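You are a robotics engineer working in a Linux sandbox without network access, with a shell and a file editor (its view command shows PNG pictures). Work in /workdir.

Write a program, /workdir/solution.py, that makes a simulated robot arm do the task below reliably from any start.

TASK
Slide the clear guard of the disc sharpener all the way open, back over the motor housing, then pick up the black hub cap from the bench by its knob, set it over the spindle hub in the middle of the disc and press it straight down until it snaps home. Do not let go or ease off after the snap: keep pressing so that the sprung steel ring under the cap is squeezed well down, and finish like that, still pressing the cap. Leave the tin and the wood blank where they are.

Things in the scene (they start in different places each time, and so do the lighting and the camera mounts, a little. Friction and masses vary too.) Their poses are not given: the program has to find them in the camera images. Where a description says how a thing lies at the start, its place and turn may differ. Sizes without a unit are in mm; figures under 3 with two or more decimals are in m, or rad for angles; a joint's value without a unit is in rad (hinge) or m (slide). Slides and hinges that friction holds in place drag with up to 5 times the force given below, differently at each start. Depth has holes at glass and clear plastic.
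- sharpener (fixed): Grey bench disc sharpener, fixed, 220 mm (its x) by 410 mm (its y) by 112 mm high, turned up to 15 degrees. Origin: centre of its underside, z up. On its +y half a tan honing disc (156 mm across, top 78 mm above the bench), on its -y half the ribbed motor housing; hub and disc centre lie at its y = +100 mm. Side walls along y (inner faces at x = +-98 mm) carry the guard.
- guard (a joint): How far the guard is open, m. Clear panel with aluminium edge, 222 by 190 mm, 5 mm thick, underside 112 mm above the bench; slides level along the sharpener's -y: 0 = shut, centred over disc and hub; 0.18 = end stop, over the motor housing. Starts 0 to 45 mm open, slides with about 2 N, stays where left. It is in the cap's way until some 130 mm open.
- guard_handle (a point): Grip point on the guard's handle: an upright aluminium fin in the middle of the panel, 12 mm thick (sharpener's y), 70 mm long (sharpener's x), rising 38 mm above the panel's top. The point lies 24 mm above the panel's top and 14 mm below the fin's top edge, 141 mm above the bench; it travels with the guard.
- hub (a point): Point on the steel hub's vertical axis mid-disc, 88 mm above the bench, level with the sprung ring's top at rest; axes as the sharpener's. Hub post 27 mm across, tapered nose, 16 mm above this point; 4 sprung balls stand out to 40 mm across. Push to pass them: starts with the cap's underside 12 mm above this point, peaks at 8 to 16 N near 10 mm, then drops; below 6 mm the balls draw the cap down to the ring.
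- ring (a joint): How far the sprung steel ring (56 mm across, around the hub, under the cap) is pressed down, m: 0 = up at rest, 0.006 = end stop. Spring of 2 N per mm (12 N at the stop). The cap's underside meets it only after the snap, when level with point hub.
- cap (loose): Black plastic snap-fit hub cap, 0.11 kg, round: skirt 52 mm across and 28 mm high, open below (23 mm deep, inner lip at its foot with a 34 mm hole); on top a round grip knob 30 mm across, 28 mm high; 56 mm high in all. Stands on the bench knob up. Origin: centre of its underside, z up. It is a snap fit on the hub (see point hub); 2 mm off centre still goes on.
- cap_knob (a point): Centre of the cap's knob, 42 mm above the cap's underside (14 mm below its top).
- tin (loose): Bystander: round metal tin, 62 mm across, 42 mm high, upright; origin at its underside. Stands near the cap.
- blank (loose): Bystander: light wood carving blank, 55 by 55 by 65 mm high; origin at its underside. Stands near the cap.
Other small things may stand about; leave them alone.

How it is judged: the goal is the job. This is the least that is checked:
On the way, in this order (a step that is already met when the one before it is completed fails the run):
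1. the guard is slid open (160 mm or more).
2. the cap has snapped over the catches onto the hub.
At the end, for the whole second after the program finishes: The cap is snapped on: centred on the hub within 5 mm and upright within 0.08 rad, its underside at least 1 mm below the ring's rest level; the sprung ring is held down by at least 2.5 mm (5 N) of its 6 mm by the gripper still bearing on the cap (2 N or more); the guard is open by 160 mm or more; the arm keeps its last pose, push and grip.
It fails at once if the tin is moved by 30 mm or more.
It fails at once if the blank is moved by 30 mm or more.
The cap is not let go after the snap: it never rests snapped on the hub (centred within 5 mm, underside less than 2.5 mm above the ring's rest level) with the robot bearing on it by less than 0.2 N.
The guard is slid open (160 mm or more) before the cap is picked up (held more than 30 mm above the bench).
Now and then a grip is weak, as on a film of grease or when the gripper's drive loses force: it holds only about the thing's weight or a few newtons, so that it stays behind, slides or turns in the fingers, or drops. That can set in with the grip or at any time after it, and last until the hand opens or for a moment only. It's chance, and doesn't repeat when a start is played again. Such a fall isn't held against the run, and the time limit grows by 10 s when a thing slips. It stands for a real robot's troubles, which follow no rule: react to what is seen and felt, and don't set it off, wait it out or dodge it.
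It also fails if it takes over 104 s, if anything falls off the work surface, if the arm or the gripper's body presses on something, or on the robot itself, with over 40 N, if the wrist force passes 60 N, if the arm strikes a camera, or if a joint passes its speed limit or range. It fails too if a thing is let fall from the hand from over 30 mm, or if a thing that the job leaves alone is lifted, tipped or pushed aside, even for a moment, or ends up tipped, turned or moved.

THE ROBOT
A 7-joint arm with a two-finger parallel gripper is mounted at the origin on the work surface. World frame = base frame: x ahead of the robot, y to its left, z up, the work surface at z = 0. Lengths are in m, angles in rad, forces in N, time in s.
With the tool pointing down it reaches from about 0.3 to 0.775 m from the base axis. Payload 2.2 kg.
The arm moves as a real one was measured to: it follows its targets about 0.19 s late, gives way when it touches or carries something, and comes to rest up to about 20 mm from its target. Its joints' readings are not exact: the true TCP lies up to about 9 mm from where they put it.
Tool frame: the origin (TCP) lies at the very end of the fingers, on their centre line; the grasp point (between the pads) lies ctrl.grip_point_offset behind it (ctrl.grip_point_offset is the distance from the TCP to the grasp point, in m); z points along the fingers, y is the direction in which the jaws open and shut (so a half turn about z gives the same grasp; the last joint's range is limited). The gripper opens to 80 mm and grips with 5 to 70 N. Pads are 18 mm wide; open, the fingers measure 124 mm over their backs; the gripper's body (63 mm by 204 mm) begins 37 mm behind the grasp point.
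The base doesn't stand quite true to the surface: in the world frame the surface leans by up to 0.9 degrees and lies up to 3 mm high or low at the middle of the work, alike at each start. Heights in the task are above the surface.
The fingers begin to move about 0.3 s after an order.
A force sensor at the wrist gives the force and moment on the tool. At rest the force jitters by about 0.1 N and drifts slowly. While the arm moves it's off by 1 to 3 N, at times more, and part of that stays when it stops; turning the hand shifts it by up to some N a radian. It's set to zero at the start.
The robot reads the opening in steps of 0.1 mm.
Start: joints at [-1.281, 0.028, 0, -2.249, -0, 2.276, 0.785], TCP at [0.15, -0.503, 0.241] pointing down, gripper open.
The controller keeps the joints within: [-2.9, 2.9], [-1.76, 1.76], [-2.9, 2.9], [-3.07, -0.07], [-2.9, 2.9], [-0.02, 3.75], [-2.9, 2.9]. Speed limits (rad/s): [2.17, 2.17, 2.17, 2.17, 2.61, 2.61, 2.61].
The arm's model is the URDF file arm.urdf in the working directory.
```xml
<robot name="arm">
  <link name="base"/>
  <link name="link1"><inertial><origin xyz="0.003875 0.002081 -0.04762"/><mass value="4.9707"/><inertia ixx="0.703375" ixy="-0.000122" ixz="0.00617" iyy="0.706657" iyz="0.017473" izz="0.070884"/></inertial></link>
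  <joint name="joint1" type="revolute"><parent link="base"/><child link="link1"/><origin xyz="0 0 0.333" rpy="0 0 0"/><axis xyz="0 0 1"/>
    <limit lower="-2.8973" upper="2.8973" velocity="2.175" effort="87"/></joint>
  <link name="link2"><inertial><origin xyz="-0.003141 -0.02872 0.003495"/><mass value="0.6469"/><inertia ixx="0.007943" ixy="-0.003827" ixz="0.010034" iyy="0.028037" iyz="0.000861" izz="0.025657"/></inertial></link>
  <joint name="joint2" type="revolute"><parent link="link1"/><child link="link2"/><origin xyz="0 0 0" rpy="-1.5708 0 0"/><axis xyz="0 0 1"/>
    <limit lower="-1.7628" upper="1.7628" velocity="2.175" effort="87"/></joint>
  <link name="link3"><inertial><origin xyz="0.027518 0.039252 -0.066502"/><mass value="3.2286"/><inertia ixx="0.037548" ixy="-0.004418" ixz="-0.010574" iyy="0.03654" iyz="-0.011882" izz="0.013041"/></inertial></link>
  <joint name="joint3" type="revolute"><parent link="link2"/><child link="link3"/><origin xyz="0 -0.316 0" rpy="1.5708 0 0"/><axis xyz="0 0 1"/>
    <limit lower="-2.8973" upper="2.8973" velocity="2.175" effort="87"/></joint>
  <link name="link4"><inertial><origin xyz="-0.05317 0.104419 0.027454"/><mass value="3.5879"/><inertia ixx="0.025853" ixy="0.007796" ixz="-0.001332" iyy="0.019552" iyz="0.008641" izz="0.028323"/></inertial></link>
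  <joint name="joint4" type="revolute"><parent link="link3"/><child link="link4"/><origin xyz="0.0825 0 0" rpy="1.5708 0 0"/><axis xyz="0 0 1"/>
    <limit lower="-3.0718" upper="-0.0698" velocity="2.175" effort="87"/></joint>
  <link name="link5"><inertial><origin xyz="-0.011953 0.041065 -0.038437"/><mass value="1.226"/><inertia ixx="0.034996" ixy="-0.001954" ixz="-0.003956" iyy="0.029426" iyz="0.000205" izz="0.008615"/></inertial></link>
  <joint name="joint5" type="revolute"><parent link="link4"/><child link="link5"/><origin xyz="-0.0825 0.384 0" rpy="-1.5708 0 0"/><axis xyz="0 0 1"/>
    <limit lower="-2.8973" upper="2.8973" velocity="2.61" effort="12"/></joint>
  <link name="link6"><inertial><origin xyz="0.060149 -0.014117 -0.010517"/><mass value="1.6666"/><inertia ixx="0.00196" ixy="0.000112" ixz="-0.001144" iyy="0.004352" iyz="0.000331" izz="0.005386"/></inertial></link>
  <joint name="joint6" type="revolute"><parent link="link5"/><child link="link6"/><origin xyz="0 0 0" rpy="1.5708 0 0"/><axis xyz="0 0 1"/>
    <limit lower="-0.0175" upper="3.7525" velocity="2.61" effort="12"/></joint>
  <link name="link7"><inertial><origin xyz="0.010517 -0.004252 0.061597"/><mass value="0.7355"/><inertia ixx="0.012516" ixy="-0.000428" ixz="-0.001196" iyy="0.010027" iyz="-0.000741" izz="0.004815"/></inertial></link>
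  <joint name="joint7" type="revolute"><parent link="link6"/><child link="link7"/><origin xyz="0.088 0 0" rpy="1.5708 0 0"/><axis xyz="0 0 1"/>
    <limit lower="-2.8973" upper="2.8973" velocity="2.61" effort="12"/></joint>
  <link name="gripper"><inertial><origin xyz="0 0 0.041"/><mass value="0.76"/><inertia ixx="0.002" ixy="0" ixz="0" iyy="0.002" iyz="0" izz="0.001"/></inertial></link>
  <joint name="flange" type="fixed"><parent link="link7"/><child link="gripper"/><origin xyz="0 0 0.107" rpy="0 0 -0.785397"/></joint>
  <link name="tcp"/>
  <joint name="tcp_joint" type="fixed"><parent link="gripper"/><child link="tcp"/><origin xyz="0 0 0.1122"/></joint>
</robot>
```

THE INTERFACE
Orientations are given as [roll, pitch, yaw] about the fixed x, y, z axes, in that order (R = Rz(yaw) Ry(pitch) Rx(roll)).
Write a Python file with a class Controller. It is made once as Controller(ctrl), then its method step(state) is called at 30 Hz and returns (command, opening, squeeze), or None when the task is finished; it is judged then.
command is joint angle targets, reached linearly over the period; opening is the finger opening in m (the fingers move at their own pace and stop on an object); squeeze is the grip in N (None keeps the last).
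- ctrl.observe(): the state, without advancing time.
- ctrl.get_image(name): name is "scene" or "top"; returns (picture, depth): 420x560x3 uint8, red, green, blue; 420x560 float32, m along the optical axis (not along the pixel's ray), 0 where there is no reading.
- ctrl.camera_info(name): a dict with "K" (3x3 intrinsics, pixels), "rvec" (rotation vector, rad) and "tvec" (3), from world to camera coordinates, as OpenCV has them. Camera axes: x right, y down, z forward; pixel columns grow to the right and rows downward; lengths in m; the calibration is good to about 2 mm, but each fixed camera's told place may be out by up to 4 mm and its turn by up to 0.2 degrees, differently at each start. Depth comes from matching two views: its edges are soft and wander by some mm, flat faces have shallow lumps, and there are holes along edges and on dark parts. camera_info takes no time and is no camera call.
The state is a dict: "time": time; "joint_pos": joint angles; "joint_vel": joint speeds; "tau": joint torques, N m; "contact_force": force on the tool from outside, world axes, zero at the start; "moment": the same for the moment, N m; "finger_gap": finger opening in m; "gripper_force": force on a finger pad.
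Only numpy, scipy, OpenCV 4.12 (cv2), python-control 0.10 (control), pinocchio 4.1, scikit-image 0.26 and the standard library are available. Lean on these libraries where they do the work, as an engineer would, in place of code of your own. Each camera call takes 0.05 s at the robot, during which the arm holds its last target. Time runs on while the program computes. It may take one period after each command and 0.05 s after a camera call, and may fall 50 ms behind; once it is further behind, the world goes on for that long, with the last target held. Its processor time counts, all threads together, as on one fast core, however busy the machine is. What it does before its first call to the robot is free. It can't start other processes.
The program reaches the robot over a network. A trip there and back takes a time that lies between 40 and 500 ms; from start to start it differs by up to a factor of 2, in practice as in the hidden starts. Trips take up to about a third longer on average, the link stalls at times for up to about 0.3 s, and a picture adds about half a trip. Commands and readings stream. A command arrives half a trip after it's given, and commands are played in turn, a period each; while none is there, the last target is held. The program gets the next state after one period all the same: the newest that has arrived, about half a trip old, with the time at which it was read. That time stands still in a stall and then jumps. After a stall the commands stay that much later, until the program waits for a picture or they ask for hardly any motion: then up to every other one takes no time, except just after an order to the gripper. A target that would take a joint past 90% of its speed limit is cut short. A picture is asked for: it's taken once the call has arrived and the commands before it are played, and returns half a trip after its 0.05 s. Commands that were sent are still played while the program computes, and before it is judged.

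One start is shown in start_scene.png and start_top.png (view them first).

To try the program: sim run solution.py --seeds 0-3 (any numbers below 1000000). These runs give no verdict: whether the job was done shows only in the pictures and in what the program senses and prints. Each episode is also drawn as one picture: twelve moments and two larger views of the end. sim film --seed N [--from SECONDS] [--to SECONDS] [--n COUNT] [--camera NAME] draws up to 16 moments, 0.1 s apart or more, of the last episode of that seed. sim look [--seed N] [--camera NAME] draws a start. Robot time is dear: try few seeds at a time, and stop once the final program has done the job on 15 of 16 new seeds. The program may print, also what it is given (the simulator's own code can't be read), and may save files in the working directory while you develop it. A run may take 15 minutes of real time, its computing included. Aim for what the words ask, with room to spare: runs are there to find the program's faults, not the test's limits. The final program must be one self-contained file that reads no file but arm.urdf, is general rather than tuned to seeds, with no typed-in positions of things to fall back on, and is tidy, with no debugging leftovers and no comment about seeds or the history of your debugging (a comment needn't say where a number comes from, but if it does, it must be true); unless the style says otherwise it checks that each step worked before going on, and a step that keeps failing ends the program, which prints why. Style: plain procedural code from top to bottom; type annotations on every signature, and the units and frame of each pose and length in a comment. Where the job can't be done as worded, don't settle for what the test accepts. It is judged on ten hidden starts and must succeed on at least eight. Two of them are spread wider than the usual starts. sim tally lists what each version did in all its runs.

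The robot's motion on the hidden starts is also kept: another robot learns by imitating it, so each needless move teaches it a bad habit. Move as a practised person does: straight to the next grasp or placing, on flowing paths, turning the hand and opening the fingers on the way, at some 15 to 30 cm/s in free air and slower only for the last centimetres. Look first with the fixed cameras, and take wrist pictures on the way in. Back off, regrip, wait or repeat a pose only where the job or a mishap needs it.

View /workdir/start_scene.png

View /workdir/start_top.png

```bash
cd /workdir; ls -la; sim --help; sim run --help; sim look --help; sim film --help; nproc; python3 -c "import pinocchio, cv2; print('ok')"
```

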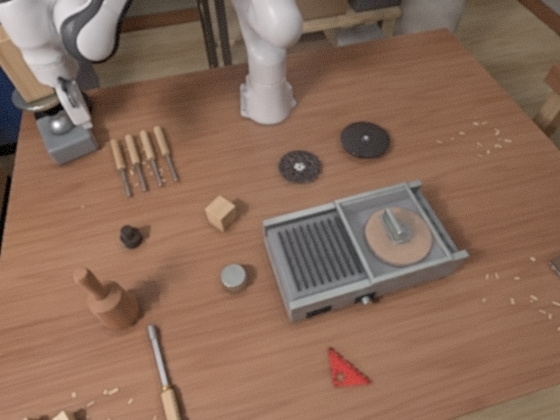

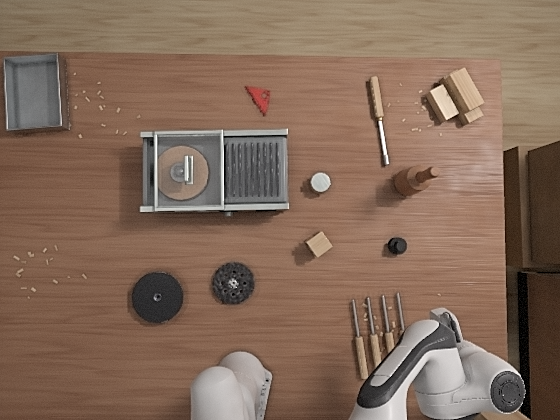

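```text
total 664
drwxr-xr-x  3 agent agent   4096 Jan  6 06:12 .
drwxr-xr-x 23 root  root    4096 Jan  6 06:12 ..
-rw-r--r--  1 agent agent   3571 Jan  1  1970 arm.urdf
drwxr-xr-x  2 agent agent   4096 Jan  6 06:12 pics
-rw-r--r--  1 agent agent 325846 Jan  1  1970 start_scene.png
-rw-r--r--  1 agent agent 334494 Jan  1  1970 start_top.png
usage: sim [-h] {run,look,film,tally} ...

positional arguments:
  {run,look,film,tally}

options:
  -h, --help            show this help message and exit
usage: sim run [-h] [--seeds SEEDS] [--film] program

positional arguments:
  program

options:
  -h, --help     show this help message and exit
  --seeds SEEDS
  --film
usage: sim look [-h] [--seed SEED] [--camera CAMERA]

options:
  -h, --help       show this help message and exit
  --seed SEED
  --camera CAMERA
usage: sim film [-h] [--seed SEED] [--from START] [--to STOP] [--n N]
                [--camera CAMERA]

options:
  -h, --help       show this help message and exit
  --seed SEED
  --from START
  --to STOP
  --n N
  --camera CAMERA
4
ok
```

```bash
cd /workdir; mkdir -p data; cat > grab.py <<'E'
import numpy as np, pickle, time, os
class Controller:
    def __init__(s, ctrl):
        s.c=ctrl
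    def step(s, st):
        c=s.c; d={'st':st}
        print([a for a in dir(c) if not a.startswith('_')], c.grip_point_offset, st)
        for n in ('scene','top'):
            d[n]=(c.get_image(n), c.camera_info(n)); print(c.observe()['time'])
        for n in ('scene','top'):
            d[n+'2']=(c.get_image(n), c.camera_info(n)); print(c.observe()['time'])
        f='data/g%d.pkl'%time.time_ns()
        pickle.dump(d,open(f,'wb')); print(f)
        return None
E
sim run grab.py --seeds 0-9; ls data pics
```

```text
seed 0: ran (2.96 s)
  peaks (forces smoothed over 0.04 s; joint_speed as a share of its limit): {'wrist_N': 0.11, 'joint_speed': 0.0}
  printed:
    ['PlanningError', 'camera_info', 'get_image', 'grip_point_offset', 'observe'] 0.0088 {'time': 0.0, 'joint_pos': array([-1.28111094e+00,  3.56085732e-02,  1.30936228e-04, -2.24806484e+00,
           -2.16816457e-05,  2.27626698e+00,  7.85430313e-01]), 'joint_vel': array([-8.74387026e-04, -2.42691317e-04, -8.69751823e-04, -3.94034666e-04,
            2.76269438e-04,  9.88192473e-04,  5.02027599e-05]), 'tau': array([ -0.33258444, -30.38339818,  -0.27352955,  21.52714047,
             0.47672298,   2.49182099,  -0.07951112]), 'contact_force': array([0., 0., 0.]), 'moment': array([-0.00323543, -0.00209279, -0.0048666 ]), 'gripper_force': 0.0, 'finger_gap': 0.080464}
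    0.2667
    0.7
    1.1
    1.5167
    data/g1799216030119939050.pkl
seed 1: ran (2.94 s)
  peaks (forces smoothed over 0.04 s; joint_speed as a share of its limit): {'wrist_N': 0.11, 'joint_speed': 0.0}
  printed:
    ['PlanningError', 'camera_info', 'get_image', 'grip_point_offset', 'observe'] 0.0088 {'time': 0.0, 'joint_pos': array([-1.28109137e+00,  3.56265088e-02,  1.03643262e-04, -2.24808432e+00,
           -1.61531865e-05,  2.27631874e+00,  7.85391630e-01]), 'joint_vel': array([-7.47622189e-04,  7.92459811e-05,  7.84141680e-04,  3.55899893e-04,
            3.85085228e-04,  3.30184003e-04,  2.98558181e-04]), 'tau': array([ -0.33170714, -30.3768702 ,  -0.27039131,  21.53491131,
             0.48253803,   2.49432819,  -0.07961333]), 'contact_force': array([0., 0., 0.]), 'moment': array([ 0.00480241, -0.01098768,  0.00325082]), 'gripper_force': 0.0, 'finger_gap': 0.080464}
    0.275
    0.6917
    1.1083
    1.5167
    data/g1799216030059857819.pkl
seed 2: ran (2.38 s)
  peaks (forces smoothed over 0.04 s; joint_speed as a share of its limit): {'wrist_N': 0.11, 'joint_speed': 0.0}
  printed:
    ['PlanningError', 'camera_info', 'get_image', 'grip_point_offset', 'observe'] 0.0088 {'time': 0.0, 'joint_pos': array([-1.28106503e+00,  3.56271786e-02,  1.16230292e-04, -2.24806666e+00,
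           -3.74455497e-05,  2.27633445e+00,  7.85404672e-01]), 'joint_vel': array([ 5.32876086e-04,  4.25119332e-04,  3.67683881e-04, -1.02601508e-03,
            2.78072085e-04, -1.12136569e-04,  3.05928856e-05]), 'tau': array([ -0.33270221, -30.38286215,  -0.28014791,  21.52706926,
             0.47851139,   2.49226403,  -0.08657217]), 'contact_force': array([0., 0., 0.]), 'moment': array([ 0.00120947,  0.00630988, -0.0034366 ]), 'gripper_force': 0.0, 'finger_gap': 0.080464}
    0.1917
    0.45
    0.7333
    1.0
    data/g1799216029817497375.pkl
seed 3: ran (2.4 s)
  peaks (forces smoothed over 0.04 s; joint_speed as a share of its limit): {'wrist_N': 0.11, 'joint_speed': 0.0}
  printed:
    ['PlanningError', 'camera_info', 'get_image', 'grip_point_offset', 'observe'] 0.0088 {'time': 0.0, 'joint_pos': array([-1.28108401e+00,  3.56236573e-02,  9.66832745e-05, -2.24806889e+00,
            1.01867895e-05,  2.27630843e+00,  7.85410844e-01]), 'joint_vel': array([ 8.03783694e-05,  5.96207780e-04, -3.22892132e-04, -8.24178876e-04,
           -1.41912585e-04, -8.55279129e-04, -8.24545135e-05]), 'tau': array([ -0.3260746 , -30.38007447,  -0.27673972,  21.52110755,
             0.47834168,   2.49605304,  -0.07825091]), 'contact_force': array([0., 0., 0.]), 'moment': array([-0.00319621, -0.00444331, -0.00679459]), 'gripper_force': 0.0, 'finger_gap': 0.080464}
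    0.2
    0.475
    0.75
    1.0167
    data/g1799216030545062594.pkl
seed 4: ran (2.68 s)
  peaks (forces smoothed over 0.04 s; joint_speed as a share of its limit): {'wrist_N': 0.11, 'joint_speed': 0.0}
  printed:
    ['PlanningError', 'camera_info', 'get_image', 'grip_point_offset', 'observe'] 0.0088 {'time': 0.0, 'joint_pos': array([-1.28108676e+00,  3.56273327e-02,  1.10703883e-04, -2.24805319e+00,
           -1.20707641e-05,  2.27630710e+00,  7.85368374e-01]), 'joint_vel': array([-2.58148443e-04, -2.68628047e-04, -5.49794357e-04, -1.89587844e-04,
            1.90561082e-04, -5.01474404e-04, -8.47021390e-05]), 'tau': array([ -0.33035953, -30.38814528,  -0.27912526,  21.52826642,
             0.47537201,   2.500858  ,  -0.08815358]), 'contact_force': array([0., 0., 0.]), 'moment': array([ 0.01262039, -0.00906449,  0.01355286]), 'gripper_force': 0.0, 'finger_gap': 0.080464}
    0.2417
    0.5833
    0.925
    1.2667
    data/g1799216036740293529.pkl
seed 5: ran (2.65 s)
  peaks (forces smoothed over 0.04 s; joint_speed as a share of its limit): {'wrist_N': 0.11, 'joint_speed': 0.0}
  printed:
    ['PlanningError', 'camera_info', 'get_image', 'grip_point_offset', 'observe'] 0.0088 {'time': 0.0, 'joint_pos': array([-1.28108254e+00,  3.56065811e-02,  1.05615099e-04, -2.24809873e+00,
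           -8.35301365e-06,  2.27628251e+00,  7.85362447e-01]), 'joint_vel': array([-0.0004327 , -0.0006521 ,  0.00011179, -0.00040755,  0.0002402 ,
           -0.00142116, -0.00058731]), 'tau': array([ -0.32763672, -30.38973082,  -0.27314225,  21.51810276,
             0.47419402,   2.49064282,  -0.07684714]), 'contact_force': array([0., 0., 0.]), 'moment': array([-0.00106657,  0.00285487,  0.00457638]), 'gripper_force': 0.0, 'finger_gap': 0.080464}
    0.2417
    0.5667
    0.9167
    1.2583
    data/g1799216035356793556.pkl
seed 6: ran (2.66 s)
  peaks (forces smoothed over 0.04 s; joint_speed as a share of its limit): {'wrist_N': 0.11, 'joint_speed': 0.0}
  printed:
    ['PlanningError', 'camera_info', 'get_image', 'grip_point_offset', 'observe'] 0.0088 {'time': 0.0, 'joint_pos': array([-1.28111270e+00,  3.56033667e-02,  1.04908220e-04, -2.24807728e+00,
           -4.39494699e-05,  2.27633107e+00,  7.85396308e-01]), 'joint_vel': array([ 4.96374206e-05, -3.36490867e-04, -4.28450760e-04, -1.25467145e-04,
            3.45250455e-05, -5.54436762e-04, -2.60760866e-06]), 'tau': array([ -0.32482347, -30.37720847,  -0.27325096,  21.52831153,
             0.47130947,   2.49561019,  -0.08417104]), 'contact_force': array([0., 0., 0.]), 'moment': array([0.00555226, 0.00202053, 0.00257518]), 'gripper_force': 0.0, 'finger_gap': 0.080464}
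    0.225
    0.5417
    0.85
    1.275
    data/g1799216035978493683.pkl
seed 7: ran (2.76 s)
  peaks (forces smoothed over 0.04 s; joint_speed as a share of its limit): {'wrist_N': 0.11, 'joint_speed': 0.0}
  printed:
    ['PlanningError', 'camera_info', 'get_image', 'grip_point_offset', 'observe'] 0.0088 {'time': 0.0, 'joint_pos': array([-1.28110553e+00,  3.56280002e-02,  1.00738314e-04, -2.24810625e+00,
           -1.19129988e-05,  2.27628885e+00,  7.85395279e-01]), 'joint_vel': array([ 3.17314433e-05,  1.92420016e-04,  5.59571393e-04, -8.90847623e-04,
            1.77531456e-04,  1.13152659e-05, -4.09327381e-04]), 'tau': array([ -0.31918965, -30.3873887 ,  -0.28410802,  21.53435249,
             0.47489204,   2.48480273,  -0.07903132]), 'contact_force': array([0., 0., 0.]), 'moment': array([-0.0067775 ,  0.00453879,  0.01229587]), 'gripper_force': 0.0, 'finger_gap': 0.080464}
    0.2583
    0.6333
    0.9917
    1.35
    data/g1799216035816754883.pkl
seed 8: ran (2.4 s)
  peaks (forces smoothed over 0.04 s; joint_speed as a share of its limit): {'wrist_N': 0.11, 'joint_speed': 0.0}
  printed:
    ['PlanningError', 'camera_info', 'get_image', 'grip_point_offset', 'observe'] 0.0088 {'time': 0.0, 'joint_pos': array([-1.28109014e+00,  3.56145401e-02,  7.00250614e-05, -2.24805564e+00,
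            1.49783237e-06,  2.27633719e+00,  7.85414159e-01]), 'joint_vel': array([ 2.71059546e-05,  1.26706306e-04, -1.35830382e-04, -1.84356942e-04,
            1.02109792e-04, -9.57975544e-04, -8.26931794e-04]), 'tau': array([ -0.31936909, -30.38887695,  -0.27796898,  21.52037693,
             0.47977466,   2.49286423,  -0.08517115]), 'contact_force': array([0., 0., 0.]), 'moment': array([-0.00138828,  0.00746695, -0.00794128]), 'gripper_force': 0.0, 'finger_gap': 0.080464}
    0.225
    0.4833
    0.7583
    1.0333
    data/g1799216040601746511.pkl
seed 9: ran (2.96 s)
  peaks (forces smoothed over 0.04 s; joint_speed as a share of its limit): {'wrist_N': 0.11, 'joint_speed': 0.0}
  printed:
    ['PlanningError', 'camera_info', 'get_image', 'grip_point_offset', 'observe'] 0.0088 {'time': 0.0, 'joint_pos': array([-1.28106658e+00,  3.55989072e-02,  1.36051418e-04, -2.24803173e+00,
           -4.29724309e-05,  2.27632141e+00,  7.85403659e-01]), 'joint_vel': array([-2.66838268e-04,  6.10010594e-05, -6.17152654e-06, -8.04904066e-04,
           -1.40109502e-04, -2.27391856e-04,  4.92754838e-05]), 'tau': array([ -0.33566367, -30.3886667 ,  -0.26814718,  21.52866077,
             0.47373933,   2.48796424,  -0.08885436]), 'contact_force': array([0., 0., 0.]), 'moment': array([ 0.00263968,  0.00780332, -0.00045408]), 'gripper_force': 0.0, 'finger_gap': 0.080464}
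    0.3083
    0.7167
    1.1333
    1.5417
    data/g1799216041405976331.pkl
10 run
data:
g1799216029817497375.pkl
g1799216030059857819.pkl
g1799216030119939050.pkl
g1799216030545062594.pkl
g1799216035356793556.pkl
g1799216035816754883.pkl
g1799216035978493683.pkl
g1799216036740293529.pkl
g1799216040601746511.pkl
g1799216041405976331.pkl

pics:
```

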